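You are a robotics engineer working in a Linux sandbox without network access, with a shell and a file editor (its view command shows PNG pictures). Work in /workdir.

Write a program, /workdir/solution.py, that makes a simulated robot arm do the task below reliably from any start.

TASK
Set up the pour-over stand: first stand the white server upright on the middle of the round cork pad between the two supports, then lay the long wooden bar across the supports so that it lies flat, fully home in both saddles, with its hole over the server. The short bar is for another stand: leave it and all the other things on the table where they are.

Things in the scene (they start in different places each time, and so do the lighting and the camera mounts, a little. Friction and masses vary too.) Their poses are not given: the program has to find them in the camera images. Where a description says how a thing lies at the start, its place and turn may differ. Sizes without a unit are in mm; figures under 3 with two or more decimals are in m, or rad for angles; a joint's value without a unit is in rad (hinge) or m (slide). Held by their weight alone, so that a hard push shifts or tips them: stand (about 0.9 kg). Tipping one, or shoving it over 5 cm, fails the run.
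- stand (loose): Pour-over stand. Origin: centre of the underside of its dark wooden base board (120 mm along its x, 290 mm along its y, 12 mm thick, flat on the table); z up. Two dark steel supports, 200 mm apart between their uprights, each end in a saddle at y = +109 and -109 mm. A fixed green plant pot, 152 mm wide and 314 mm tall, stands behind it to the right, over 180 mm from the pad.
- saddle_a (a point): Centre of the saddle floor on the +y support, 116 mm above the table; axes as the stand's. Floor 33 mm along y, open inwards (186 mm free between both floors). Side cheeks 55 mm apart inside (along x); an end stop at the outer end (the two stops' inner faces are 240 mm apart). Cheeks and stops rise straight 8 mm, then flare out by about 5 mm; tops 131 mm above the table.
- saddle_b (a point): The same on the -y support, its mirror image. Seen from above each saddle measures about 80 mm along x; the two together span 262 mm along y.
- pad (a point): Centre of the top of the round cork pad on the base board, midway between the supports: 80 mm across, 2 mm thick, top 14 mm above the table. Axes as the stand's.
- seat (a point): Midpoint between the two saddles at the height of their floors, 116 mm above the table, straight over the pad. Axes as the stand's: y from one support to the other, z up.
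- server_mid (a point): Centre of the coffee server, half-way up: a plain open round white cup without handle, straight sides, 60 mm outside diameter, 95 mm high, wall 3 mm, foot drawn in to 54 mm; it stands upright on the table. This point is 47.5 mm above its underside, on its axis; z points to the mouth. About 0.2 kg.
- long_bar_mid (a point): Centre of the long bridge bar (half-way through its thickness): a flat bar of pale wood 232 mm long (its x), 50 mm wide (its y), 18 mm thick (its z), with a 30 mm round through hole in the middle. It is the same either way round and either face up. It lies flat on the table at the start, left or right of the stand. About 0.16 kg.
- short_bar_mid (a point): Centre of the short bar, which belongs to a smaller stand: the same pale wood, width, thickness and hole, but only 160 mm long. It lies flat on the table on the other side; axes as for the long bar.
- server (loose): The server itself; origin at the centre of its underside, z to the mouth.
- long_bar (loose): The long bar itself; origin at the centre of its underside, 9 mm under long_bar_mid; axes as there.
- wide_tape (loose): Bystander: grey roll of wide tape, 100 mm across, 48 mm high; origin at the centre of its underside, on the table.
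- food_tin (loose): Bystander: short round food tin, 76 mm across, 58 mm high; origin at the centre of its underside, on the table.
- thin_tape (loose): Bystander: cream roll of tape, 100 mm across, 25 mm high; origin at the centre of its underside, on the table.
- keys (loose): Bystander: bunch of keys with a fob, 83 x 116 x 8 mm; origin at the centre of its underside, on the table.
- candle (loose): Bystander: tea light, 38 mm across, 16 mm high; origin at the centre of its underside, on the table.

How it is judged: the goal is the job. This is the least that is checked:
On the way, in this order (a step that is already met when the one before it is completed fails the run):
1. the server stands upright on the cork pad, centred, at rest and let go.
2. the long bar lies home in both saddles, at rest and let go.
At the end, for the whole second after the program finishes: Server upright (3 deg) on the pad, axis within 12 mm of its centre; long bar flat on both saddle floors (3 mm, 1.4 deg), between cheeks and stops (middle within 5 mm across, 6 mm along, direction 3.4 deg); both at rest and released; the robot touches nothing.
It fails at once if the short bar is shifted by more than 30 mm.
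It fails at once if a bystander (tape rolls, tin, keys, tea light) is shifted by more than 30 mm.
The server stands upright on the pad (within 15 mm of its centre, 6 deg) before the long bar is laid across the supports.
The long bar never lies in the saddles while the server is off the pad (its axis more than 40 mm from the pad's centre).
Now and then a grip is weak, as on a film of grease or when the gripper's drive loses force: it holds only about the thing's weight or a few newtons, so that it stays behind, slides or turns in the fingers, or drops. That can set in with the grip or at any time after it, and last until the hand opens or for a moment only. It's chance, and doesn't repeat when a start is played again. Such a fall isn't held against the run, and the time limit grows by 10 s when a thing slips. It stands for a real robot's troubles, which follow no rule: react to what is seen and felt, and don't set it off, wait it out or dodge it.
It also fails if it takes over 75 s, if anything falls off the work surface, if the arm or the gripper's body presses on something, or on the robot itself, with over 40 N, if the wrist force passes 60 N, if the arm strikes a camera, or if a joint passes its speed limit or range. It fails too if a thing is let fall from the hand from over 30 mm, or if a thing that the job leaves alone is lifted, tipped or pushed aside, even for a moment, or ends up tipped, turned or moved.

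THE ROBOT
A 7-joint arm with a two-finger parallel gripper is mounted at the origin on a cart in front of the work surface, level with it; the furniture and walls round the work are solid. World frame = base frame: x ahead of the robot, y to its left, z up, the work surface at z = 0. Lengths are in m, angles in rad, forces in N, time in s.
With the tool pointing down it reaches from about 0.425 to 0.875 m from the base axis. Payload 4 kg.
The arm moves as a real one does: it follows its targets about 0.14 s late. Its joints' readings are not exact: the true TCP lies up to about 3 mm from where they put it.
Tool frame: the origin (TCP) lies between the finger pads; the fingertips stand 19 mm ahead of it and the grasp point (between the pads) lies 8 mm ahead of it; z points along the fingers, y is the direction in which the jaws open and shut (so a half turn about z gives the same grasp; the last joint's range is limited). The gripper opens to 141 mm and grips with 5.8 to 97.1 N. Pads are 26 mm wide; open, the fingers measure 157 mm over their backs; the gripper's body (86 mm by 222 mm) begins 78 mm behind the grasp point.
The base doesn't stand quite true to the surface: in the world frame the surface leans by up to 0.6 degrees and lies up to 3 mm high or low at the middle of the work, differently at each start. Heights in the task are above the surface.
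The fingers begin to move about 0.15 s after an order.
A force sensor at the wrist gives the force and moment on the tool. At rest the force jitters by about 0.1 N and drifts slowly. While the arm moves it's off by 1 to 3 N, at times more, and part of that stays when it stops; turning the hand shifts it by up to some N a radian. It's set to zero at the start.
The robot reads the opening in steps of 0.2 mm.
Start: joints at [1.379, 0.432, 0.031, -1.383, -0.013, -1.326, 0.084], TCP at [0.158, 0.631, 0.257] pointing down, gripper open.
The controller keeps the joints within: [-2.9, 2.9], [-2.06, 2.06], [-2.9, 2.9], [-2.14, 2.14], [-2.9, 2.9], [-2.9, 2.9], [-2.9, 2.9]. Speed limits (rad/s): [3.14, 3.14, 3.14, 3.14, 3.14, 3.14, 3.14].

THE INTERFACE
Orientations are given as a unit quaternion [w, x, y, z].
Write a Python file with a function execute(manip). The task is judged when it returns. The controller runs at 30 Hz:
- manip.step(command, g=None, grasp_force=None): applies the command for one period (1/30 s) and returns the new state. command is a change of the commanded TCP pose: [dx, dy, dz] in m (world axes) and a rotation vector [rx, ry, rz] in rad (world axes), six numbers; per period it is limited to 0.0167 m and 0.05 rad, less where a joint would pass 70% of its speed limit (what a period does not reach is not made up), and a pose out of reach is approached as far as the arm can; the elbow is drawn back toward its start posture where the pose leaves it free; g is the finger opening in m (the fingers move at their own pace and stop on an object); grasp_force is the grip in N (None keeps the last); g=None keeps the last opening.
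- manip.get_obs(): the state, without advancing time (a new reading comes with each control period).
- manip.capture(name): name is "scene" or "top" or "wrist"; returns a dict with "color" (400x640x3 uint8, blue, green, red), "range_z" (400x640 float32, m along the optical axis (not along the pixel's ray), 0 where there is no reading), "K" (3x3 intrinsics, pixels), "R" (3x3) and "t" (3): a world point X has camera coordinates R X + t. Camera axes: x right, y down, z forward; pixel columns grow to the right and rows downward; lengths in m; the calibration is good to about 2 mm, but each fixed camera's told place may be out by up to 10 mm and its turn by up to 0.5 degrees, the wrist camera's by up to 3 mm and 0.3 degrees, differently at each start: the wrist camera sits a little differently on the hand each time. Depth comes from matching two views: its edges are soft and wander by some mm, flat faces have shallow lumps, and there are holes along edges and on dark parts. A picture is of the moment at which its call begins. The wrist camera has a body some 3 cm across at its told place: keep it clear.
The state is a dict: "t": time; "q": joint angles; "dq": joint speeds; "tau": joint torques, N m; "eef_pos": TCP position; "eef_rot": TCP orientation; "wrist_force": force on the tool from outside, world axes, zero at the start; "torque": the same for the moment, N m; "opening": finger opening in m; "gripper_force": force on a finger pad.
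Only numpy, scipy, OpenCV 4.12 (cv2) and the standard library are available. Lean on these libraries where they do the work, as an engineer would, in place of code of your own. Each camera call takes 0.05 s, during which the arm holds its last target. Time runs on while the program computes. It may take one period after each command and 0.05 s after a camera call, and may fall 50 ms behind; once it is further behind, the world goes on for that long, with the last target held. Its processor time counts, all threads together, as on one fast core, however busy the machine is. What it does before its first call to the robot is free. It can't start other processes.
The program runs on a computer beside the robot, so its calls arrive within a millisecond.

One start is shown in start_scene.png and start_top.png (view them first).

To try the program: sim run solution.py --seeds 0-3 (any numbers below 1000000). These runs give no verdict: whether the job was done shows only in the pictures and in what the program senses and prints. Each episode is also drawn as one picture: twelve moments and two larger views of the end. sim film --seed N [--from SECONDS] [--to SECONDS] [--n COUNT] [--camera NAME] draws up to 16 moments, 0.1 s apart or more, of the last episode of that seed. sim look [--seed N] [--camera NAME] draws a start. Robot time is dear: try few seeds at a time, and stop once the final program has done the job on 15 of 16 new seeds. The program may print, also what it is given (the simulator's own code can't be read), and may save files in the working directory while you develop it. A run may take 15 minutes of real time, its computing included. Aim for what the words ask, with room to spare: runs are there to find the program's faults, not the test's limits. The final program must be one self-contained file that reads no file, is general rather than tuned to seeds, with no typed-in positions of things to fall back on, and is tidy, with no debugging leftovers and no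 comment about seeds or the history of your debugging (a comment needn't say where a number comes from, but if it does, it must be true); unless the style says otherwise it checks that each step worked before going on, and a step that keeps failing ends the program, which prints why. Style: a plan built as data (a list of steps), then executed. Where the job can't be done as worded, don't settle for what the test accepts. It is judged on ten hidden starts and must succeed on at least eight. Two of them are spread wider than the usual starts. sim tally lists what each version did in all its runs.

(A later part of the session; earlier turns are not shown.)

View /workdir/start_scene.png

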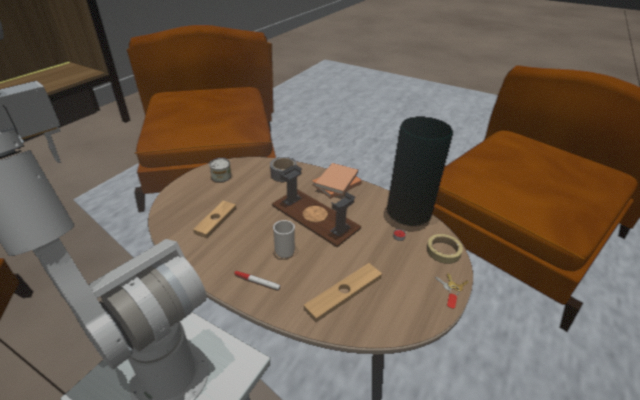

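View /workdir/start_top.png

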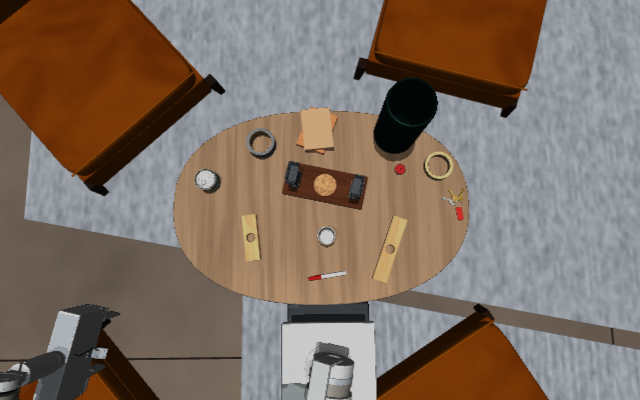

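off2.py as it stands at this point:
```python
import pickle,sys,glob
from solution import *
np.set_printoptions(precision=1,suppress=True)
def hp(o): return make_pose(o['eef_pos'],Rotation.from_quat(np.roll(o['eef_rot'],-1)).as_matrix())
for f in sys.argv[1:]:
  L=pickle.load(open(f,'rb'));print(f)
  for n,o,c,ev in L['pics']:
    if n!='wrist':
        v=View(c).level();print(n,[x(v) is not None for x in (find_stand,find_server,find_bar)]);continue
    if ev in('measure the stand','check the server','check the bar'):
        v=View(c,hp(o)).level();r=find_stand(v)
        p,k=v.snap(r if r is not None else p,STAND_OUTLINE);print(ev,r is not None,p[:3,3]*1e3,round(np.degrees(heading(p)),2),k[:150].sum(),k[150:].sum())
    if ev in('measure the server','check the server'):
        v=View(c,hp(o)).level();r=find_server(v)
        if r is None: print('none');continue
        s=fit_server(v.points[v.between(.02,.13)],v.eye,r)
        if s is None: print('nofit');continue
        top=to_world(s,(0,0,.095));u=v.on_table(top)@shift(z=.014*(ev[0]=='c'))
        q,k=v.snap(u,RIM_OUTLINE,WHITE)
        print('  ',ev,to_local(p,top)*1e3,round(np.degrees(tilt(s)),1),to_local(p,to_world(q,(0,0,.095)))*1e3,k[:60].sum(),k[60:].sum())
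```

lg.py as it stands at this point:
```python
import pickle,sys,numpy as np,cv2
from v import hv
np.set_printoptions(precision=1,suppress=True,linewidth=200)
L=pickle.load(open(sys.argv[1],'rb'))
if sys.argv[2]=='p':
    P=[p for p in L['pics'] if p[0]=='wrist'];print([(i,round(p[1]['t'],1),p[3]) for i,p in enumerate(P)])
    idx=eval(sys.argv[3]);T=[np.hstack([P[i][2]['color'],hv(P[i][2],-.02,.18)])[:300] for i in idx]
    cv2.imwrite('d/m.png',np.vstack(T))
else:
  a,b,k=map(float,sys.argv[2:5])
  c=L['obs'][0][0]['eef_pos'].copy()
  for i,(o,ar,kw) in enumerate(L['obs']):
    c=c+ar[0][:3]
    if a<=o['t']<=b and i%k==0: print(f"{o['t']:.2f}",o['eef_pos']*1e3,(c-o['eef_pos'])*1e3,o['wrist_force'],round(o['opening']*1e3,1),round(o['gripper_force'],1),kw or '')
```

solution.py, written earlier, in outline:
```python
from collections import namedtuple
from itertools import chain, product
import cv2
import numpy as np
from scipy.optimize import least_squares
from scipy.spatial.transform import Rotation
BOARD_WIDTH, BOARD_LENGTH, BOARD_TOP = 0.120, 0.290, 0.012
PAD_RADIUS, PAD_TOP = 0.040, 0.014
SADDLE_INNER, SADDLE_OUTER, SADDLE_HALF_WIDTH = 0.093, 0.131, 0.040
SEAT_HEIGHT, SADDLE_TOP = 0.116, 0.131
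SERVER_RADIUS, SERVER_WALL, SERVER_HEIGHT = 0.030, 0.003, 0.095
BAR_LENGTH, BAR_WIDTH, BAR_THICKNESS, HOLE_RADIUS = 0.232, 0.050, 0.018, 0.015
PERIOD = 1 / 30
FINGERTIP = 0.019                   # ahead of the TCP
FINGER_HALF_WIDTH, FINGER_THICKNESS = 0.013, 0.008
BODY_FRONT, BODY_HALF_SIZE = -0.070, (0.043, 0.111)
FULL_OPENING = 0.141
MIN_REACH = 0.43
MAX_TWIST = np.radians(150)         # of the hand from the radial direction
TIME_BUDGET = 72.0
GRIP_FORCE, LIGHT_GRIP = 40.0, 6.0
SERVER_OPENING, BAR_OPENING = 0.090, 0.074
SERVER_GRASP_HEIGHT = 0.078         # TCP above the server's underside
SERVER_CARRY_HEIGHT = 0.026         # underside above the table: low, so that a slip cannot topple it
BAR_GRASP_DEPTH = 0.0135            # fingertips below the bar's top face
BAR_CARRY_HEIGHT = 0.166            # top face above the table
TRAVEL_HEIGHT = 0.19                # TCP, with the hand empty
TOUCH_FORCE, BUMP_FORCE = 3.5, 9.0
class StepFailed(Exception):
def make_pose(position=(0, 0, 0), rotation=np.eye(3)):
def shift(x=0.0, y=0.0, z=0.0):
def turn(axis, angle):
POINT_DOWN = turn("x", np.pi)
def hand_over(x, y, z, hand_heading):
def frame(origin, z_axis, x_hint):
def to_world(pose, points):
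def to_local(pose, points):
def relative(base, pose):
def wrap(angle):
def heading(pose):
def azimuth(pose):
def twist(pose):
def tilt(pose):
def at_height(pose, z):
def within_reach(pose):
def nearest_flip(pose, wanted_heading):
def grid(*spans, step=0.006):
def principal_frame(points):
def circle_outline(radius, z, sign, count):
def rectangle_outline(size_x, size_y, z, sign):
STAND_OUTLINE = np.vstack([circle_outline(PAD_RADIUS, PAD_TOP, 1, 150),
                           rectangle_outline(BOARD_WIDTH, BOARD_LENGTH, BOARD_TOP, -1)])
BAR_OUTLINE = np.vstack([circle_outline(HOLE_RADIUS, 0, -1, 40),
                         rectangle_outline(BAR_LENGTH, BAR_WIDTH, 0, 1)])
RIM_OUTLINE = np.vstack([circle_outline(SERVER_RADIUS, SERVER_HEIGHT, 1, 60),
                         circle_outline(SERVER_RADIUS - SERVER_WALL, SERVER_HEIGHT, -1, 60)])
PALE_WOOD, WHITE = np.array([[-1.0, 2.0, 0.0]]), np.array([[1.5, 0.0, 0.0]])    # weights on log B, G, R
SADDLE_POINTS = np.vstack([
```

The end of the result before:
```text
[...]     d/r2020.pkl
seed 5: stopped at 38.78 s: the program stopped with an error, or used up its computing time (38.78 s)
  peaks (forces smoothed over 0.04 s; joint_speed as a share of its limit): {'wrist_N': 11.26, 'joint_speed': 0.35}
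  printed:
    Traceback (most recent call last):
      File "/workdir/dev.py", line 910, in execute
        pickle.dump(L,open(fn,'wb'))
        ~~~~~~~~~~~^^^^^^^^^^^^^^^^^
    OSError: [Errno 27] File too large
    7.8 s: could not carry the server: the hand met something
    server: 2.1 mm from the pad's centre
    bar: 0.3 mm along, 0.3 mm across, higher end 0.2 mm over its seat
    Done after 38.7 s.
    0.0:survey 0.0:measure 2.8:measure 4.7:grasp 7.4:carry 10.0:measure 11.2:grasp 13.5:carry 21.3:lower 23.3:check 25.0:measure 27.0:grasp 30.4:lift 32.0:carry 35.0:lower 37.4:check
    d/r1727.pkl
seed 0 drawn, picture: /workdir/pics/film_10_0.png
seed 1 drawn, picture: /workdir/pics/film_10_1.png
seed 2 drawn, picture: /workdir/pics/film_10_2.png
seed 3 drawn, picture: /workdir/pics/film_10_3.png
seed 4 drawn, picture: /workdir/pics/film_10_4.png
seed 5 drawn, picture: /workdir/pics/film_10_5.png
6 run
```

```bash
cd /workdir; ls -la d/*.pkl; sim film --seed 1 --from 6 --to 19 --n 16 --camera wrist;  sim film --seed 4 --from 4 --to 24 --n 16 --camera scene; sim film --seed 5 --from 5.5 --to 20.5 --n 16 --camera wrist; python3 off2.py d/r2016.pkl d/r2687.pkl d/r1137.pkl
```

```text
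-rw-r--r-- 1 agent agent  5377949 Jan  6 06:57 d/p0.pkl
-rw-r--r-- 1 agent agent 12549595 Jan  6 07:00 d/p5420.pkl
-rw-r--r-- 1 agent agent 12549595 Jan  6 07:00 d/p6240.pkl
-rw-r--r-- 1 agent agent 50668906 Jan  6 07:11 d/r1137.pkl
-rw-r--r-- 1 agent agent 67108864 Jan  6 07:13 d/r1727.pkl
-rw-r--r-- 1 agent agent 67108864 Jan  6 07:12 d/r1848.pkl
-rw-r--r-- 1 agent agent 52505647 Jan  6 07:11 d/r2016.pkl
-rw-r--r-- 1 agent agent 67108864 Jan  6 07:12 d/r2020.pkl
-rw-r--r-- 1 agent agent 66830609 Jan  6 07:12 d/r2687.pkl
-rw-r--r-- 1 agent agent 57862854 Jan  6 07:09 d/r351.pkl
picture: /workdir/pics/part_0_1.png
picture: /workdir/pics/part_1_4.png
picture: /workdir/pics/part_2_5.png
d/r2016.pkl
top [True, False, True]
scene [True, True, True]
measure the stand True [595.6  76.    5.4] -17.1 144 140
   measure the server [-140.4   66.9   91.8] 1.2 [-140.6   66.9   93.9] 60 60
check the server True [595.4  75.9   5.4] -17.14 81 124
   check the server [  0.4  -0.1 103.1] 1.8 [  0.4   0.4 109. ] 60 59
check the bar False [595.3  75.6   5.4] -17.11 40 133
d/r2687.pkl
top [True, False, True]
scene [True, True, True]
measure the stand True [589.6  70.4  -0.4] -14.71 135 135
   measure the server [-124.2 -128.9   93.5] 1.5 [-124.2 -129.2   95.7] 60 60
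check the server True [589.5  70.5  -0.3] -14.82 70 137
   check the server [ -1.5  -0.8 103.6] 2.1 [ -2.7  -0.3 109. ] 57 60
check the bar False [589.3  70.   -0.3] -14.79 35 137
d/r1137.pkl
top [True, False, True]
scene [True, True, True]
measure the stand True [608.8  85.4   2.5] 2.18 147 124
   measure the server [-139.2  -16.5   91.5] 1.9 [-139.   -15.8   94.2] 37 50
check the server True [608.6  85.3   2.4] 2.22 75 131
   check the server [ -0.1   1.3 102.3] 0.8 [ -0.6   1.7 109. ] 49 47
check the bar False [608.6  85.2   2.4] 2.23 40 126
```

View /workdir/pics/part_0_1.png

View /workdir/pics/part_1_4.png

View /workdir/pics/part_2_5.png

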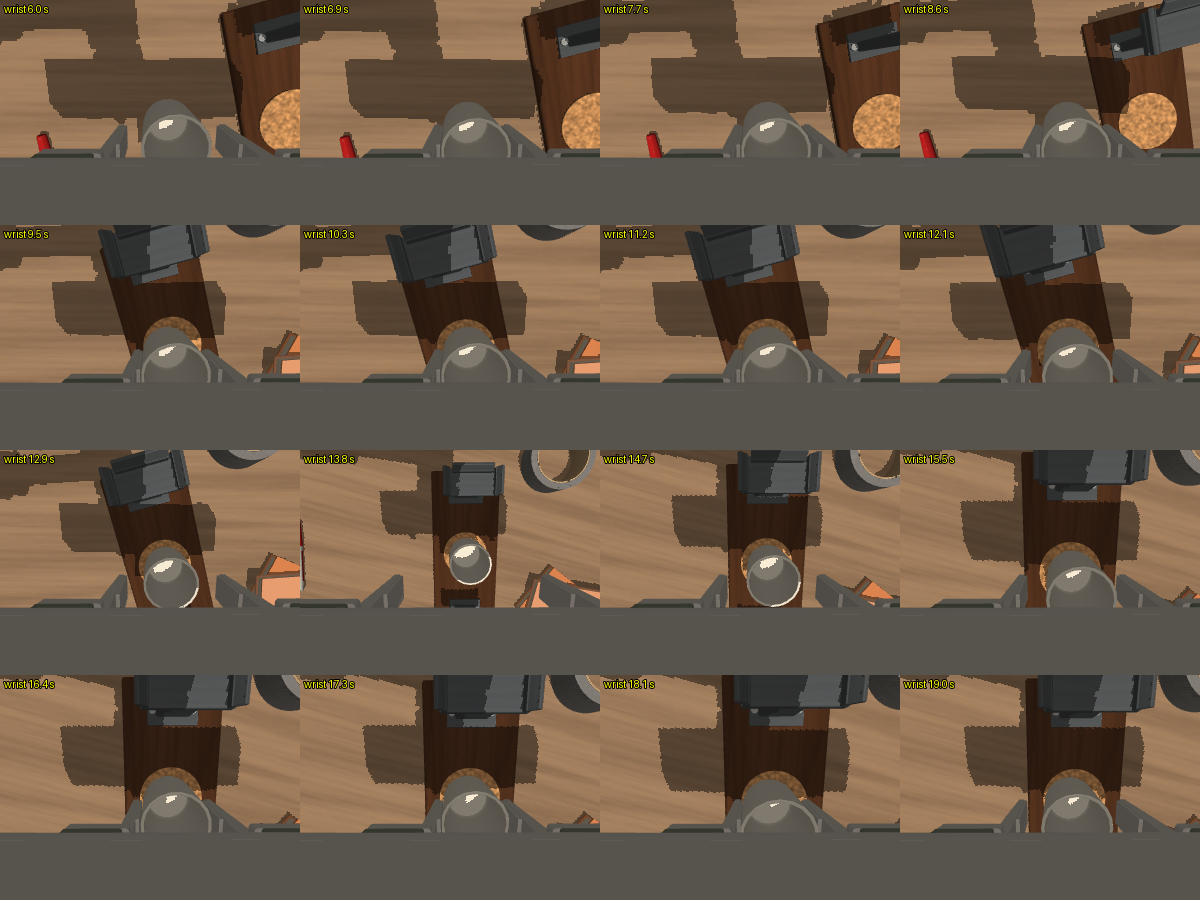

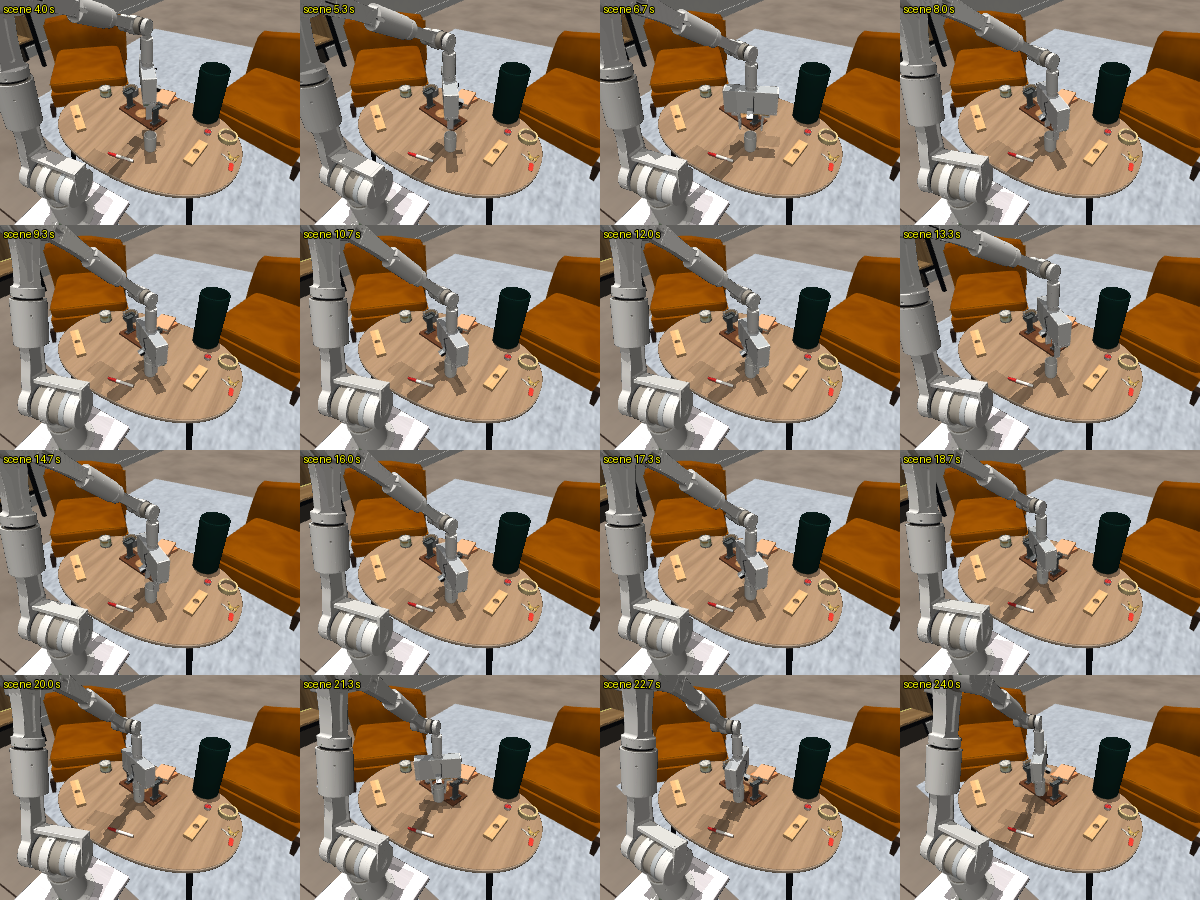

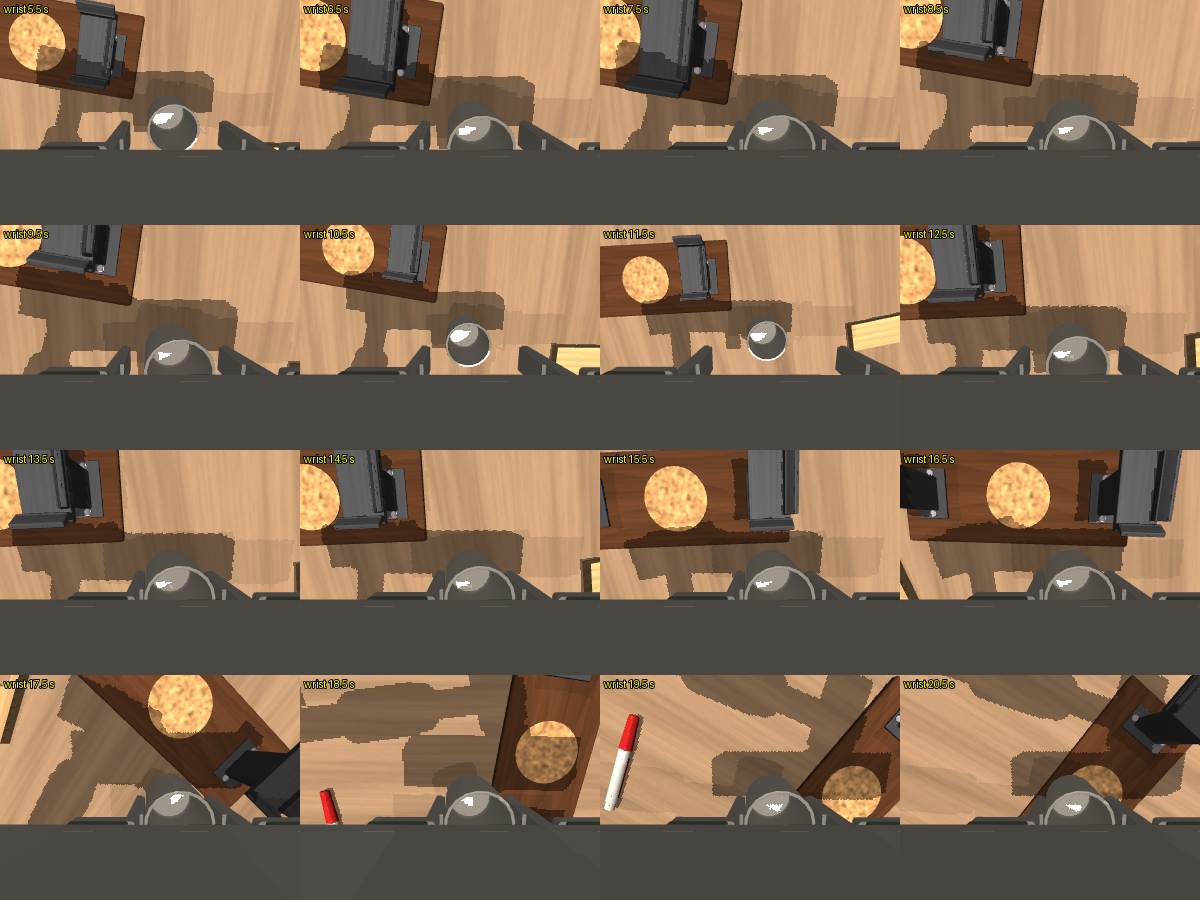

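```bash
cd /workdir; rm d/r1727.pkl d/r1848.pkl d/r2020.pkl; python3 lg.py d/r2016.pkl 5.3 7.2 2; echo; python3 lg.py d/r2016.pkl 8.5 10.8 2; echo;  python3 lg.py d/r1137.pkl 5.3 7.2 2; echo; python3 lg.py d/r2016.pkl 23.8 26.9 3; python3 - <<'E'
import pickle,glob
from solution import *
for f in glob.glob('d/[rp]*.pkl'):
    L=pickle.load(open(f,'rb'))
    if 'pics' in L: n,o,c,_=L['pics'][0]
    else: c=L.get('bar',L.get('wrist'));o=c.get('obs',L.get('obs'))
    h=make_pose(o['eef_pos'],Rotation.from_quat(np.roll(o['eef_rot'],-1)).as_matrix())
    x,y,z=to_local(h,View.unproject(c,np.s_[:,:])[c['range_z']>0]).T
    g=o['opening']/2;pad=(z>-.025)&(z<.005)
    F=[pad&(abs(x)<.006)&(abs(y-s*g)<.006) for s in(-1,1)]
    ys=[np.median(y[k]) for k in F];y0=np.mean(ys)
    xs=[np.median(x[pad&(x>0.004)&(abs(s*(y-y0)-g-.004)<.0015)]) for s in(-1,1)]
    zs=[np.percentile(z[(abs(x)<.007)&(z>-.045)&(abs(y-yy)<.0008)],2) for yy in ys]
    print(f,np.round(np.r_[y0,np.diff(ys)/2-g,xs,zs]*1e3,1),[k.sum() for k in F])
E
```

```text
5.35 [481.1 179.2 118.5] [ -1.    1.4 -12.5] [ 1.3 -0.4  0.6] 90.1 0.0 
5.42 [481.  179.3 112.3] [ -0.9   1.4 -12.4] [ 1.  -0.2 -0.4] 89.9 0.0 
5.48 [480.9 179.3 106. ] [ -0.8   1.4 -11.9] [ 1.1 -0.8  0. ] 89.9 0.0 
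5.55 [480.8 179.3  99.9] [ -0.7   1.5 -10.8] [ 1.2 -0.3  0.4] 89.9 0.0 
5.62 [480.7 179.4  94.3] [-0.7  1.4 -9.1] [ 1.  -0.2 -0.1] 89.9 0.0 
5.68 [480.7 179.4  89.6] [-0.7  1.5 -6.9] [ 1.5 -0.3  0.1] 89.9 0.0 
5.75 [480.6 179.5  85.8] [-0.6  1.4 -4.1] [ 1.3 -0.7 -0.2] 89.9 0.0 
5.82 [480.6 179.4  83.5] [-0.5  1.4 -1.7] [ 1.2 -0.5 -0.4] 89.9 0.0 
5.88 [480.7 179.5  82.5] [-0.7  1.4 -0.8] [ 1.3 -0.6 -0. ] 89.9 0.0 
5.95 [480.8 179.6  82.1] [-0.8  1.4 -0.5] [ 1.4 -0.5 -0. ] 89.9 0.0 
6.02 [480.8 179.7  82. ] [-1.   1.6 -0.4] [ 1.3 -0.4  0.1] 89.9 0.0 
6.08 [480.6 179.9  81.8] [-1.1  1.7 -0.3] [ 1.3 -0.3 -0.1] 89.9 0.0 
6.15 [480.5 180.1  81.5] [-0.9  1.5 -0.1] [ 1.2 -0.4 -0. ] 89.9 0.0 
6.22 [480.3 180.2  81.4] [-0.7  1.3  0.1] [ 1.2 -0.6  0. ] 89.9 0.0 
6.28 [480.2 180.3  81.2] [-0.6  1.2  0.2] [ 1.1 -0.5 -0.1] 86.9 0.0 
6.35 [480.1 180.4  81.1] [-0.5  1.2  0.3] [ 1.3 -0.4  0.1] 79.0 0.0 
6.42 [480.  180.5  81. ] [-0.4  1.1  0.4] [ 1.2 -0.4 -0.1] 70.1 0.0 
6.48 [480.2 180.4  81. ] [-0.6  1.2  0.5] [ 1.9 -0.7  1.5] 60.6 6.5 
6.55 [480.1 180.4  81. ] [-0.6  1.2  0.5] [ 1.  -0.7  1.4] 60.0 40.0 
6.62 [480.1 180.4  81. ] [-0.5  1.1  0.5] [ 0.9 -0.3  2. ] 60.0 40.0 
6.68 [480.1 180.4  81. ] [-0.5  1.2  0.5] [ 1.  -0.3  2.5] 60.0 40.0 
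6.85 [480.1 180.4  81. ] [-0.6  1.1  1.4] [0.8 0.  4.6] 60.0 40.0 
6.92 [480.1 180.4  81. ] [-0.5  1.1  3.8] [ 1.  -0.2 -0.6] 60.0 40.0 
7.03 [479.9 180.   82.6] [-0.4  1.5  5.8] [ 1.9 -0.6 -2. ] 60.0 40.0 
7.10 [478.7 179.4  84.1] [0.8 2.  8.5] [ 1.3 -0.2 -2.2] 60.0 40.0 

8.50 [526.  138.2 110.4] [11.1 -9.8 -0.4] [ 2.4 -0.3 -2.9] 60.0 40.0 
8.57 [531.9 131.7 110.4] [ 14.3 -11.6  -0.5] [ 1.4 -0.8 -2.4] 60.0 40.0 
8.68 [543.2 121.6 109.9] [11.9 -9.6 -0.2] [ 1.2 -1.  -2.7] 60.0 40.0 
8.75 [549.9 116.3 110. ] [ 13.7 -12.1  -0.4] [ 1.6 -0.5 -1.7] 60.0 40.0 
8.87 [561.4 107.2 109.8] [ 10.1 -10.2  -0.3] [ 1.5 -0.2 -2.6] 60.0 40.0 
8.93 [566.1 101.6 109.8] [ 12.5 -11.   -0.4] [ 0.2 -0.6 -1.8] 60.0 40.0 
9.05 [576.   92.4 109.4] [ 8.7 -7.4 -0.1] [ 0.7 -1.  -2.1] 60.0 40.0 
9.12 [581.4  87.4 109.6] [ 8.1 -6.7 -0.3] [ 1.1 -0.9 -1.5] 60.0 40.0 
9.23 [588.7  79.  109.4] [ 4.3 -1.5 -0.1] [ 1.5 -0.4 -2.2] 60.0 40.0 
9.30 [591.2  75.7 109.4] [ 3.5  0.1 -0.2] [ 1.1 -1.3 -2.1] 60.0 40.0 
9.42 [594.8  74.  109.3] [ 0.2  1.6 -0.1] [ 1.5 -0.9 -1.9] 60.0 40.0 
9.48 [595.4  73.9 109.3] [-0.4  1.8 -0.1] [ 1.3 -0.7 -2. ] 60.0 40.0 
9.55 [595.5  74.2 109.3] [-0.5  1.5 -0.1] [ 1.3 -0.5 -2. ] 60.0 40.0 
9.67 [595.6  75.  109.2] [-0.7  0.7 -0.6] [ 1.2 -0.7 -1.8] 60.0 40.0 
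9.73 [595.6  75.6 109.1] [-0.6  0.1 -1.7] [ 1.2 -0.7 -2.1] 60.0 40.0 
9.80 [595.7  76.5 109.1] [-0.7 -0.7 -2.8] [ 1.2 -0.6 -1.9] 60.0 40.0 
9.87 [595.9  77.6 108.6] [-1.  -1.9 -3.6] [ 0.9 -0.7 -2. ] 60.0 40.0 
9.93 [596.8  78.7 107.8] [-1.9 -3.  -4. ] [ 0.8  0.9 -1.7] 60.0 40.0 
10.00 [597.1  77.6 106.6] [-2.2 -1.9 -4. ] [ 1.3 -0.4 -2. ] 60.0 40.0 
10.07 [596.7  76.4 105.1] [-1.8 -0.7 -3.6] [ 1.2 -0.4 -2.1] 60.0 40.0 
10.13 [596.4  75.7 103.5] [-1.4  0.  -3.3] [ 1.4 -0.4 -2.3] 60.0 40.0 
10.20 [596.2  75.2 102.1] [-1.2  0.5 -3.1] [ 1.1 -0.4 -2.1] 60.0 40.0 
10.27 [596.   74.8 100.7] [-1.1  1.  -2.8] [ 1.  -0.6 -2.1] 60.0 40.0 
10.33 [596.   74.6  99.4] [-1.   1.1 -2.8] [ 1.3 -0.6 -2. ] 60.0 40.0 
10.40 [595.9  74.4  98.1] [-0.9  1.3 -2.7] [ 1.1 -0.3 -1.9] 60.0 40.0 
10.47 [595.8  74.3  96.9] [-0.9  1.4 -2.6] [ 1.4 -0.3 -1.9] 60.0 40.0 
10.53 [595.8  74.3  95.6] [-0.8  1.4 -2.6] [ 1.3 -0.5 -1.8] 60.0 40.0 
10.60 [595.8  74.3  94.7] [-0.8  1.5 -2.9] [ 1.3 -0.2  0.9] 60.0 40.0 
10.67 [595.8  74.3  94.7] [-0.8  1.3 -2.5] [1.  0.2 8.5] 60.0 40.0 
10.73 [595.8  74.3  94.6] [-0.5  0.8  0.3] [-0.6  0.4 11.2] 60.0 40.0 
10.80 [595.8  74.3  94.6] [-0.5  0.8  0.4] [-0.9  0.8 11.9] 60.0 40.0 

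5.35 [471.   66.3 114.6] [ -0.3  -1.5 -17.9] [ 0.1  0.1 -0.3] 90.1 0.0 
5.42 [470.9  66.5 108.3] [ -0.1  -1.6 -17.7] [-0.3  0.3 -0.3] 89.9 0.0 
5.48 [470.9  66.5 102.1] [ -0.1  -1.6 -16.8] [-0.4  0.  -0.6] 89.9 0.0 
5.55 [470.9  66.5  96.2] [ -0.   -1.6 -15.4] [ 0.1 -0.2 -1.1] 89.9 0.0 
5.62 [470.9  66.4  91. ] [  0.   -1.4 -13.5] [-0.2  0.  -0.8] 89.9 0.0 
5.68 [470.9  66.3  86.7] [  0.1  -1.3 -11. ] [-0.4  0.  -0.6] 89.9 0.0 
5.75 [470.9  66.1  83.6] [-0.  -1.2 -8.2] [-0.1  0.1 -0.8] 89.9 0.0 
5.82 [471.   65.9  82. ] [-0.1 -1.  -6.5] [-0.1 -0.1 -0.9] 89.9 0.0 
5.88 [471.1  65.7  81.4] [-0.2 -0.7 -5.9] [-0.4  0.2 -0.7] 89.9 0.0 
5.95 [471.3  65.5  81.2] [-0.5 -0.7 -7.1] [-0.3 -0.1 -0.4] 89.9 0.0 
6.02 [471.4  65.4  80.6] [-0.7 -0.7 -7.8] [-0.3 -0.  -0.5] 89.9 0.0 
6.08 [471.3  65.4  79.5] [-0.6 -0.8 -7.9] [-0.3 -0.1 -0.6] 89.9 0.0 
6.15 [471.   65.3  78.3] [-0.5 -0.8 -7.5] [-0.4 -0.1 -0.6] 89.9 0.0 
6.22 [470.9  65.3  77.2] [-0.4 -0.9 -6.9] [-0.6 -0.2 -0.5] 89.9 0.0 
6.28 [470.8  65.8  76.4] [-0.3 -1.5 -6.5] [-0.2  0.1 -0.5] 89.9 0.0 
6.35 [470.8  66.1  75.8] [-0.2 -1.8 -5.9] [-0.3  0.2 -0.8] 89.9 0.0 
6.42 [470.7  66.3  75.5] [-0.2 -2.  -5.6] [-0.2  0.1 -0.7] 89.9 0.0 
6.48 [470.7  66.3  75.4] [-0.1 -1.9 -5.5] [-0.3  0.  -0.4] 86.9 0.0 
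6.55 [470.7  66.1  75.4] [-0.2 -1.7 -5.5] [-0.3 -0.  -0.5] 79.0 0.0 
6.62 [470.8  65.9  75.5] [-0.2 -1.6 -5.6] [-0.2  0.1 -0.3] 70.1 0.0 
6.68 [470.8  65.8  75.5] [-0.2 -1.5 -5.6] [-0.4  0.1 -0.4] 60.6 0.0 
6.75 [470.8  65.8  75.5] [-0.2 -1.4 -5.6] [-0.1  0.2 -0.6] 58.4 40.0 
6.82 [470.8  65.8  75.5] [-0.3 -1.4 -5.6] [-0.2  0.2 -0.5] 58.4 40.0 
6.88 [470.8  65.8  75.5] [-0.3 -1.4 -5.6] [-0.2  0.3 -0.6] 58.4 40.0 
7.05 [470.8  65.8  75.5] [-0.3 -1.3 -4.7] [-0.2  0.3 -0.7] 58.4 40.0 
7.12 [470.8  65.8  75.5] [-0.3 -1.  -2.2] [-0.2  0.3 -1.1] 58.4 40.0 

23.88 [ 501.7 -139.4  176.4] [20.2 43.6 -0.5] [-0.1 -0.9 -1.9] 49.8 40.0 
23.98 [ 514.4 -110.8  176.4] [21.2 47.  -0.5] [ 0.4 -0.7 -1.3] 49.8 40.0 
24.08 [528.5 -80.  176.4] [21.  48.3 -0.6] [-0.2  0.3 -2.1] 49.8 40.0 
24.18 [543.3 -47.5 176.4] [19.5 46.5 -0.6] [-0.  -0.  -1.6] 49.8 40.0 
24.28 [558.2 -13.7 176.4] [16.5 40.4 -0.6] [ 1.7  0.2 -1.3] 49.8 40.0 
24.38 [570.2  19.3 176.4] [14.4 30.3 -0.5] [-0.2  3.6 -2.1] 49.8 40.0 
24.48 [580.4  42.7 176.4] [11.2 23.2 -0.5] [ 0.   0.2 -1.7] 49.8 40.0 
24.58 [588.   61.4 176.4] [ 7.1 12.6 -0.5] [ 0.4  1.3 -1.1] 49.8 40.0 
24.68 [592.9  72.9 176.3] [ 2.4  1.6 -1.2] [ 0.3  2.5 -1.6] 49.8 40.0 
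24.78 [594.9  74.8 175.6] [ 0.5 -0.3 -3.9] [ 0.2  0.6 -1.3] 49.8 40.0 
24.88 [594.7  72.8 173.1] [ 0.7  1.8 -5.3] [-0.1 -0.1 -1.6] 49.8 40.0 
24.98 [596.   72.3 170.1] [-0.6  2.4 -5. ] [-0.  -0.3 -1.7] 49.8 40.0 
25.08 [598.   72.9 167.8] [-2.6  1.7 -2.9] [ 0.8  0.4 -1.8] 49.8 40.0 
25.18 [597.6  73.1 166.5] [-2.3  1.5 -1.6] [ 0.2  0.  -1.8] 49.8 40.0 
25.28 [597.   73.2 165.8] [-2.3  1.7 -1.3] [ 0.2 -0.1 -1.6] 49.8 40.0 
25.38 [596.2  73.4 165.2] [-1.9  1.7 -0.9] [ 0.1  0.1 -1.8] 49.8 40.0 
25.53 [595.4  73.7 164.5] [-1.   1.3 -2. ] [-0.1  0.  -1.5] 49.8 40.0 
25.63 [595.5  73.8 163.3] [-1.1  1.3 -2.6] [ 0.2 -0.  -1.5] 49.8 40.0 
25.73 [595.3  73.8 161.5] [-0.9  1.3 -2.6] [-0.2  0.2 -1.4] 49.8 40.0 
25.83 [595.2  73.8 159.7] [-0.8  1.3 -2.6] [ 0.2  0.  -1.5] 49.8 40.0 
25.93 [595.1  73.8 157.8] [-0.7  1.3 -2.5] [ 0.2  0.  -1.6] 49.8 40.0 
26.03 [595.1  73.8 156. ] [-0.7  1.3 -2.5] [ 0.2 -0.  -1.5] 49.8 40.0 
26.13 [595.1  73.8 154.2] [-0.8  1.3 -2.5] [ 0.2 -0.  -1.8] 49.8 40.0 
26.23 [595.1  73.8 152.4] [-0.7  1.3 -2.5] [ 0.1  0.  -1.7] 49.8 40.0 
26.33 [595.1  73.8 150.6] [-0.7  1.3 -2.5] [ 0.2 -0.  -1.7] 49.8 40.0 
26.43 [595.1  73.8 148.9] [-0.8  1.3 -2.5] [ 0.2 -0.2 -1.7] 49.8 40.0 
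26.53 [595.2  73.8 147.1] [-0.8  1.3 -2.5] [ 0.2  0.2 -1.8] 49.8 40.0 
26.63 [595.1  73.8 145.3] [-0.7  1.3 -2.5] [ 0.   0.3 -1.7] 49.8 40.0 
26.73 [595.2  73.8 144.1] [-1.   1.3 -2. ] [0.  0.4 4.3] 49.8 40.0 
26.83 [595.2  73.8 144.1] [-1.4  1.2 -0.2] [0.4 0.6 8. ] 49.8 40.0 {'g': 0.074}
d/r2687.pkl [  0.   -0.1  10.    9.1 -33.9 -33.6] [np.int64(409), np.int64(836)]
d/p6240.pkl [  0.4  -0.4  11.9  11.7 -36.6 -35.3] [np.int64(400), np.int64(834)]
d/r351.pkl [  0.7  -0.3  10.    9.5 -33.2 -33.5] [np.int64(421), np.int64(839)]
d/p5420.pkl [  0.5  -0.2   9.9   9.5 -33.  -33.6] [np.int64(415), np.int64(814)]
d/r2016.pkl [  0.4  -0.3  10.7  10.6 -35.5 -34.2] [np.int64(396), np.int64(870)]
d/p0.pkl [  0.3  -0.3  10.5  10.8 -35.6 -34.4] [np.int64(395), np.int64(886)]
d/r1137.pkl [ -0.4  -0.6  12.3  12.2 -36.7 -35.2] [np.int64(369), np.int64(807)]
```

```bash
cd /workdir; python3 lg.py d/r1137.pkl 0 27 7 | cut -c1-110
```

```text
0.18 [157.3 629.5 251.9] [0. 0. 0.] [-0.  -0.3 -1. ] 140.5 0.0 {'g': 0.141}
0.42 [158.3 627.  253.2] [ 10.1 -12.2   0.9] [-0.4  1.  -1.1] 140.5 0.0 
0.65 [178.4 600.8 260.8] [ 20.1 -26.3  -0.6] [ 0.1  0.5 -0.2] 140.5 0.0 
0.88 [216.3 551.6 268.9] [ 27.  -36.9   0.2] [-0.2  1.2 -0.6] 140.5 0.0 
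1.12 [266.5 485.7 279.3] [ 31.7 -44.4   0.9] [ 0.3  0.5 -1.4] 140.5 0.0 
1.35 [325.3 409.4 291.1] [ 33.7 -49.2   1.2] [-0.5 -0.4  0.6] 140.5 0.0 
1.58 [386.3 326.1 302.2] [ 34.7 -48.6   2.5] [-0.9 -0.8 -0.1] 140.5 0.0 
1.82 [446.4 243.  315.5] [ 33.4 -44.1   1. ] [ 0.1 -0.3 -0.6] 140.5 0.0 
2.05 [502.4 166.  327.1] [ 28.6 -35.4  -0.3] [-1.  -0.1 -0.4] 140.5 0.0 
2.28 [548.  103.4 336.4] [ 22.  -25.   -1.9] [ 0.9 -0.  -0.5] 140.5 0.0 
2.52 [579.8  58.5 343. ] [ 12.8 -10.1  -3.9] [-0.3 -0.8 -0.3] 140.5 0.0 
2.75 [594.   42.6 345.6] [ 2.3  0.8 -5.8] [ 0.2 -0.6 -0.5] 140.5 0.0 
3.03 [596.3  44.9 344.9] [-0.5 -1.4 -5.6] [-0.3 -0.1 -0.6] 140.5 0.0 
3.27 [589.   46.1 335.1] [-18.9   3.3 -22.8] [ 0.8 -0.5  0.2] 140.5 0.0 
3.50 [552.5  54.5 297.1] [-28.6   5.5 -33.1] [-0.3 -0.4 -0.1] 140.5 0.0 
3.73 [506.3  65.7 249.6] [-23.    3.6 -28. ] [-0.4 -0.3 -0.3] 140.5 0.0 
3.97 [474.8  74.7 219.3] [-2.7 -2.8 -9.5] [-1.4 -0.1 -1.2] 140.5 0.0 
4.25 [472.7  74.5 215.6] [-0.6 -2.6 -5.8] [-0.2 -0.  -0.5] 140.5 0.0 {'g': 0.09}
4.48 [473.7  72.5 209.3] [ -2.2  -3.1 -26.2] [-0.3  0.3  1.4] 129.6 0.0 
4.72 [472.6  68.3 171. ] [ -2.   -2.7 -30.5] [-0.1  0.4 -0.9] 97.0 0.0 
4.95 [471.2  64.  140.5] [ -0.8   0.7 -12. ] [-0.9  0.1 -1.4] 90.1 0.0 
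5.18 [471.4  64.6 128.7] [ -0.8   0.1 -16.4] [-0.4 -0.2 -0.2] 90.1 0.0 
5.42 [470.9  66.5 108.3] [ -0.1  -1.6 -17.7] [-0.3  0.3 -0.3] 89.9 0.0 
5.65 [470.9  66.3  88.7] [  0.   -1.4 -12.3] [-0.1  0.1 -0.5] 89.9 0.0 
5.88 [471.1  65.7  81.4] [-0.2 -0.7 -5.9] [-0.4  0.2 -0.7] 89.9 0.0 
6.12 [471.1  65.3  78.9] [-0.5 -0.8 -7.7] [-0.3  0.  -0.5] 89.9 0.0 
6.35 [470.8  66.1  75.8] [-0.2 -1.8 -5.9] [-0.3  0.2 -0.8] 89.9 0.0 
6.58 [470.8  66.   75.5] [-0.2 -1.7 -5.5] [-0.3  0.  -0.4] 74.6 0.0 
6.82 [470.8  65.8  75.5] [-0.3 -1.4 -5.6] [-0.2  0.2 -0.5] 58.4 40.0 
7.20 [470.4  65.6  75.5] [ 0.2 -0.7 -0.5] [ 0.2 -0.  -1.9] 58.4 40.0 
7.48 [468.7  66.2  86. ] [2.1 0.6 4.3] [-0.1 -0.  -3. ] 58.4 40.0 
7.82 [471.2  68.7 102.3] [-0.4 -0.9 -2.9] [-0.2 -0.3 -2.5] 58.4 40.0 
8.15 [476.4  69.9 107. ] [ 8.  -0.2 -7.5] [-0.3 -0.2 -2.5] 58.4 40.0 
8.48 [503.8  75.  105.8] [13.2 -0.5 -5.9] [-0.1  0.3 -2.7] 58.4 40.0 
8.77 [537.5  78.1 105.8] [18.9  2.2 -5.5] [-0.8 -0.  -2.6] 58.4 40.0 
9.10 [577.3  83.3 106. ] [13.5  1.9 -5.4] [ 0.7  0.  -2.3] 58.4 40.0 
9.43 [604.   86.6 106.2] [ 3.8  1.  -5.4] [ 0.2 -0.3 -2.5] 58.4 40.0 
9.72 [608.1  88.7 106.3] [-0.  -0.9 -6.1] [-0.3 -0.1 -2.5] 58.4 40.0 
9.95 [608.6  89.1 104.9] [-0.5 -1.4 -8.9] [-0.4 -0.2 -2.4] 58.4 40.0 
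10.18 [609.5  89.2 100.5] [-1.4 -1.5 -8.8] [-0.4 -0.1 -2.7] 58.4 40.0 
10.42 [608.6  88.9  95.7] [-0.5 -1.2 -8.1] [-0.5 -0.2 -2.8] 58.4 40.0 
10.65 [608.4  88.8  91.4] [-0.3 -1.1 -8. ] [-1.6  1.   9.5] 58.4 40.0 
10.88 [608.5  88.9  91.4] [-0.5 -0.7 -5.2] [-0.6 -0.3  5.4] 58.4 40.0 
11.12 [608.1  89.3  90.5] [-0.1 -1.1 -4.4] [-0.2 -0.  -0.4] 83.0 0.0 
11.35 [608.1  89.2  90.8] [-0.1 -1.1  4.7] [ 0.8  0.4 -1.9] 89.9 0.0 
11.58 [605.7  88.5 110.9] [ 2.  -0.5 10.9] [-0.5  0.2 -0.4] 89.9 0.0 
11.82 [608.5  89.2 134. ] [-0.9 -1.2 -0.2] [-0.4 -0.1 -0.4] 89.9 0.0 
12.05 [607.4  89.  151.4] [ 0.2 -1.  14.2] [-0.3 -0.3 -1.5] 89.9 0.0 
12.28 [608.5  89.1 183.7] [-0.9 -1.2  0.6] [-0.6  0.1  1. ] 89.9 0.0 {'g': 0.141}
12.52 [606.1  87.9 197.3] [-1.3 -7.5 15.7] [-0.2 -0.3 -1.8] 101.0 0.0 
12.75 [601.9  81.3 243.3] [ -3.  -16.6  29.4] [ 0.2  0.3 -1.2] 133.6 0.0 
12.98 [596.8  64.2 303.1] [ -3.  -13.   20.9] [0.2 0.2 0.2] 140.5 0.0 
13.22 [593.8  50.9 337.4] [-1.  -2.4 -3.1] [-0.6 -0.2  0.6] 140.5 0.0 
13.50 [592.8  49.3 339.2] [-0.3 -1.4 -5.1] [-0.1 -0.  -0.8] 140.5 0.0 
13.73 [588.8  43.2 338.4] [-11.7 -30.  -13.6] [ 0.6  1.7 -0.4] 140.5 0.0 
13.97 [566.1 -11.7 324.3] [-21.1 -47.2 -18.9] [-0.4  0.9 -0.8] 140.5 0.0 
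14.20 [531.1 -93.4 302.9] [-25.  -53.2 -21.2] [-0.5  0.3 -1.4] 140.5 0.0 
14.43 [ 492.5 -181.   280.1] [-22.7 -47.1 -20.4] [ 0.1  0.9 -1.3] 140.5 0.0 
14.67 [ 458.  -256.2  263.2] [-11.8 -25.3 -17.9] [-0.9 -1.8 -0.9] 140.5 0.0 
14.90 [ 442.9 -289.5  253.7] [ -1.   -1.5 -10.9] [-0.8 -1.  -0.7] 140.5 0.0 
15.18 [ 442.3 -289.9  249.6] [-0.5 -0.9 -7.5] [-0.2  0.1 -0.4] 140.5 0.0 
15.42 [ 441.5 -285.7  236.1] [ -6.7   1.1 -29.2] [0.2 0.3 0.5] 125.1 0.0 
15.65 [ 431.2 -277.9  186.3] [ -8.5   4.1 -40.9] [0.7 0.3 0.3] 92.3 0.0 
15.88 [ 418.5 -267.1  126.2] [ -5.9   2.4 -31.8] [-0.2 -0.2 -1.6] 74.2 0.0 
16.12 [ 410.4 -260.2   92.5] [  0.2  -2.7 -11.2] [-1.1  0.3 -1.5] 74.1 0.0 
16.35 [ 411.5 -260.9   79.1] [ -0.9  -2.1 -17.1] [-0.3 -0.2 -0.5] 74.1 0.0 
16.58 [ 410.7 -261.5   60.9] [-0.  -1.5 -9.2] [-0.4  0.1 -1. ] 74.1 0.0 {'g': 0.074}
16.82 [ 411.1 -262.    55.3] [ -0.3  -0.9 -10.8] [-0.3 -0.1 -0.3] 74.1 0.0 
17.05 [ 411.2 -261.9   44. ] [ -0.1  -1.1 -13.3] [-0.2  0.2 -0.2] 74.1 0.0 
17.28 [ 411.2 -261.7   31.4] [-0.  -1.2 -9.5] [-0.1 -0.2 -1.3] 74.1 0.0 
17.52 [ 411.3 -261.8   27.4] [-0.2 -1.1 -6.3] [-0.3  0.1 -0.7] 74.1 0.0 
17.75 [ 411.4 -261.8   25. ] [-0.2 -1.1 -7.8] [-0.1 -0.1 -0.4] 74.1 0.0 
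17.98 [ 411.4 -261.8   22.3] [-0.2 -1.1 -5.7] [-0.3 -0.1 -0.6] 74.1 0.0 
18.22 [ 411.5 -261.8   22.2] [-0.2 -1.1 -5.6] [-0.2 -0.1 -0.4] 70.9 0.0 
18.45 [ 411.5 -261.8   22.2] [-0.2 -1.1 -5.6] [-0.2  0.  -0.5] 49.8 40.0 
18.73 [ 411.5 -261.8   22.2] [-0.2 -0.9 -0.9] [-0.2  0.  -0.4] 49.8 40.0 
18.97 [ 409.5 -259.2   29.6] [ 2.  -2.8  4.8] [-0.2  0.5 -2.2] 49.8 40.0 
19.20 [ 411.2 -259.8   42.5] [ 0.4 -1.9 -3.3] [-0.  -0.1 -1.8] 49.8 40.0 
19.48 [ 411.  -259.9   48.5] [ 0.5 -1.6  9.5] [-0.1 -0.2 -3.7] 49.8 40.0 
19.72 [ 411.5 -260.    84.2] [-0.2 -1.1 23.7] [-0.2  0.1 -2.7] 49.8 40.0 
19.95 [ 411.6 -259.9  135.8] [-0.6 -0.9 19.4] [-1.2 -0.3 -1.8] 49.8 40.0 
20.18 [ 411.3 -260.2  170.5] [ 0.9  1.7 -1.8] [-0.2 -0.5 -1.2] 49.8 40.0 
20.42 [ 414.1 -252.7  174.6] [16.3 26.1 -5.9] [-2.  -2.8 -2.2] 49.8 40.0 
20.65 [ 441.6 -207.   174.7] [13.  22.5 -5.9] [ 0.6  1.5 -2.5] 49.8 40.0 
20.93 [ 463.5 -169.8  176.7] [ 1.2  2.9 -7.9] [ 0.8  1.2 -1.6] 49.8 40.0 
21.17 [ 467.  -162.   175.4] [14.5 24.9 -6.7] [-0.9 -1.3 -2.2] 49.8 40.0 
21.40 [ 495.  -113.7  174.9] [20.8 37.1 -6.1] [-0.9  0.8 -1.1] 49.8 40.0 
21.63 [533.  -48.3 175. ] [22.8 42.4 -6.2] [-0.3 -0.1 -1.9] 49.8 40.0 
21.87 [572.5  22.2 175. ] [17.5 32.5 -6.2] [ 0.7 -0.3 -1.8] 49.8 40.0 
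22.10 [600.4  73.8 174.7] [ 6.6 10.6 -5.9] [ 0.6  1.2 -2.2] 49.8 40.0 
22.33 [607.   86.2 173.1] [ 0.3 -1.2 -9.8] [-0.3  0.3 -1.7] 49.8 40.0 
22.57 [609.7  86.5 167. ] [-2.4 -1.5 -9.2] [-0.1  0.  -2.1] 49.8 40.0 
22.80 [608.1  85.8 163.9] [-1.1 -0.9 -6.4] [-0.  -0.1 -2.1] 49.8 40.0 
23.08 [607.4  86.  161.4] [-0.4 -1.  -7.9] [-0.1  0.1 -2.1] 49.8 40.0 
23.32 [607.3  86.  157.2] [-0.2 -1.1 -7.9] [ 0.3 -0.1 -1.9] 49.8 40.0 
23.55 [607.3  86.1 153. ] [-0.2 -1.1 -7.9] [ 0.1  0.1 -1.9] 49.8 40.0 
23.78 [607.3  86.  148.9] [-0.2 -1.1 -7.9] [-0.2  0.1 -2.1] 49.8 40.0 
24.02 [607.2  86.1 144.8] [-0.2 -1.1 -7.9] [ 0.1  0.2 -2. ] 49.8 40.0 
24.25 [607.3  86.  141.6] [-0.4 -1.  -7.5] [-0.6  0.3  5.6] 49.8 40.0 
24.48 [607.3  86.  141.6] [-0.6 -0.7 -5.4] [-0.2  0.   2.4] 50.2 0.0 
24.72 [606.7  86.4 141.2] [ 0.  -1.1 -4.6] [ 0.1  0.  -0.7] 72.8 0.0 
24.95 [604.7  86.  144.8] [ 1.8 -0.7 11.9] [-0.5  0.1 -1.3] 73.9 0.0 
25.18 [606.5  85.9 172.4] [-0.4 -0.7  7.1] [0.7 0.1 0.1] 73.9 0.0 
25.42 [606.3  86.3 187. ] [-0.2 -1.1 -3. ] [-0.2  0.3 -0.5] 74.1 0.0 {'g': 0.141}
25.65 [604.7  85.5 197.1] [-1.2 -7.3 15.6] [ 0.1  0.1 -1.7] 85.0 0.0 
25.88 [601.3  74.7 243.4] [ -3.3 -11.2  29. ] [-0.3 -0.1 -0.5] 117.6 0.0 
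26.12 [596.4  59.8 303.2] [-3.1 -8.8 20.5] [-0.3  0.6 -0.3] 140.0 0.0 
26.35 [593.4  47.9 337.4] [-1.   0.5 -3.4] [ 0.1 -0.1  0.5] 140.5 0.0
```

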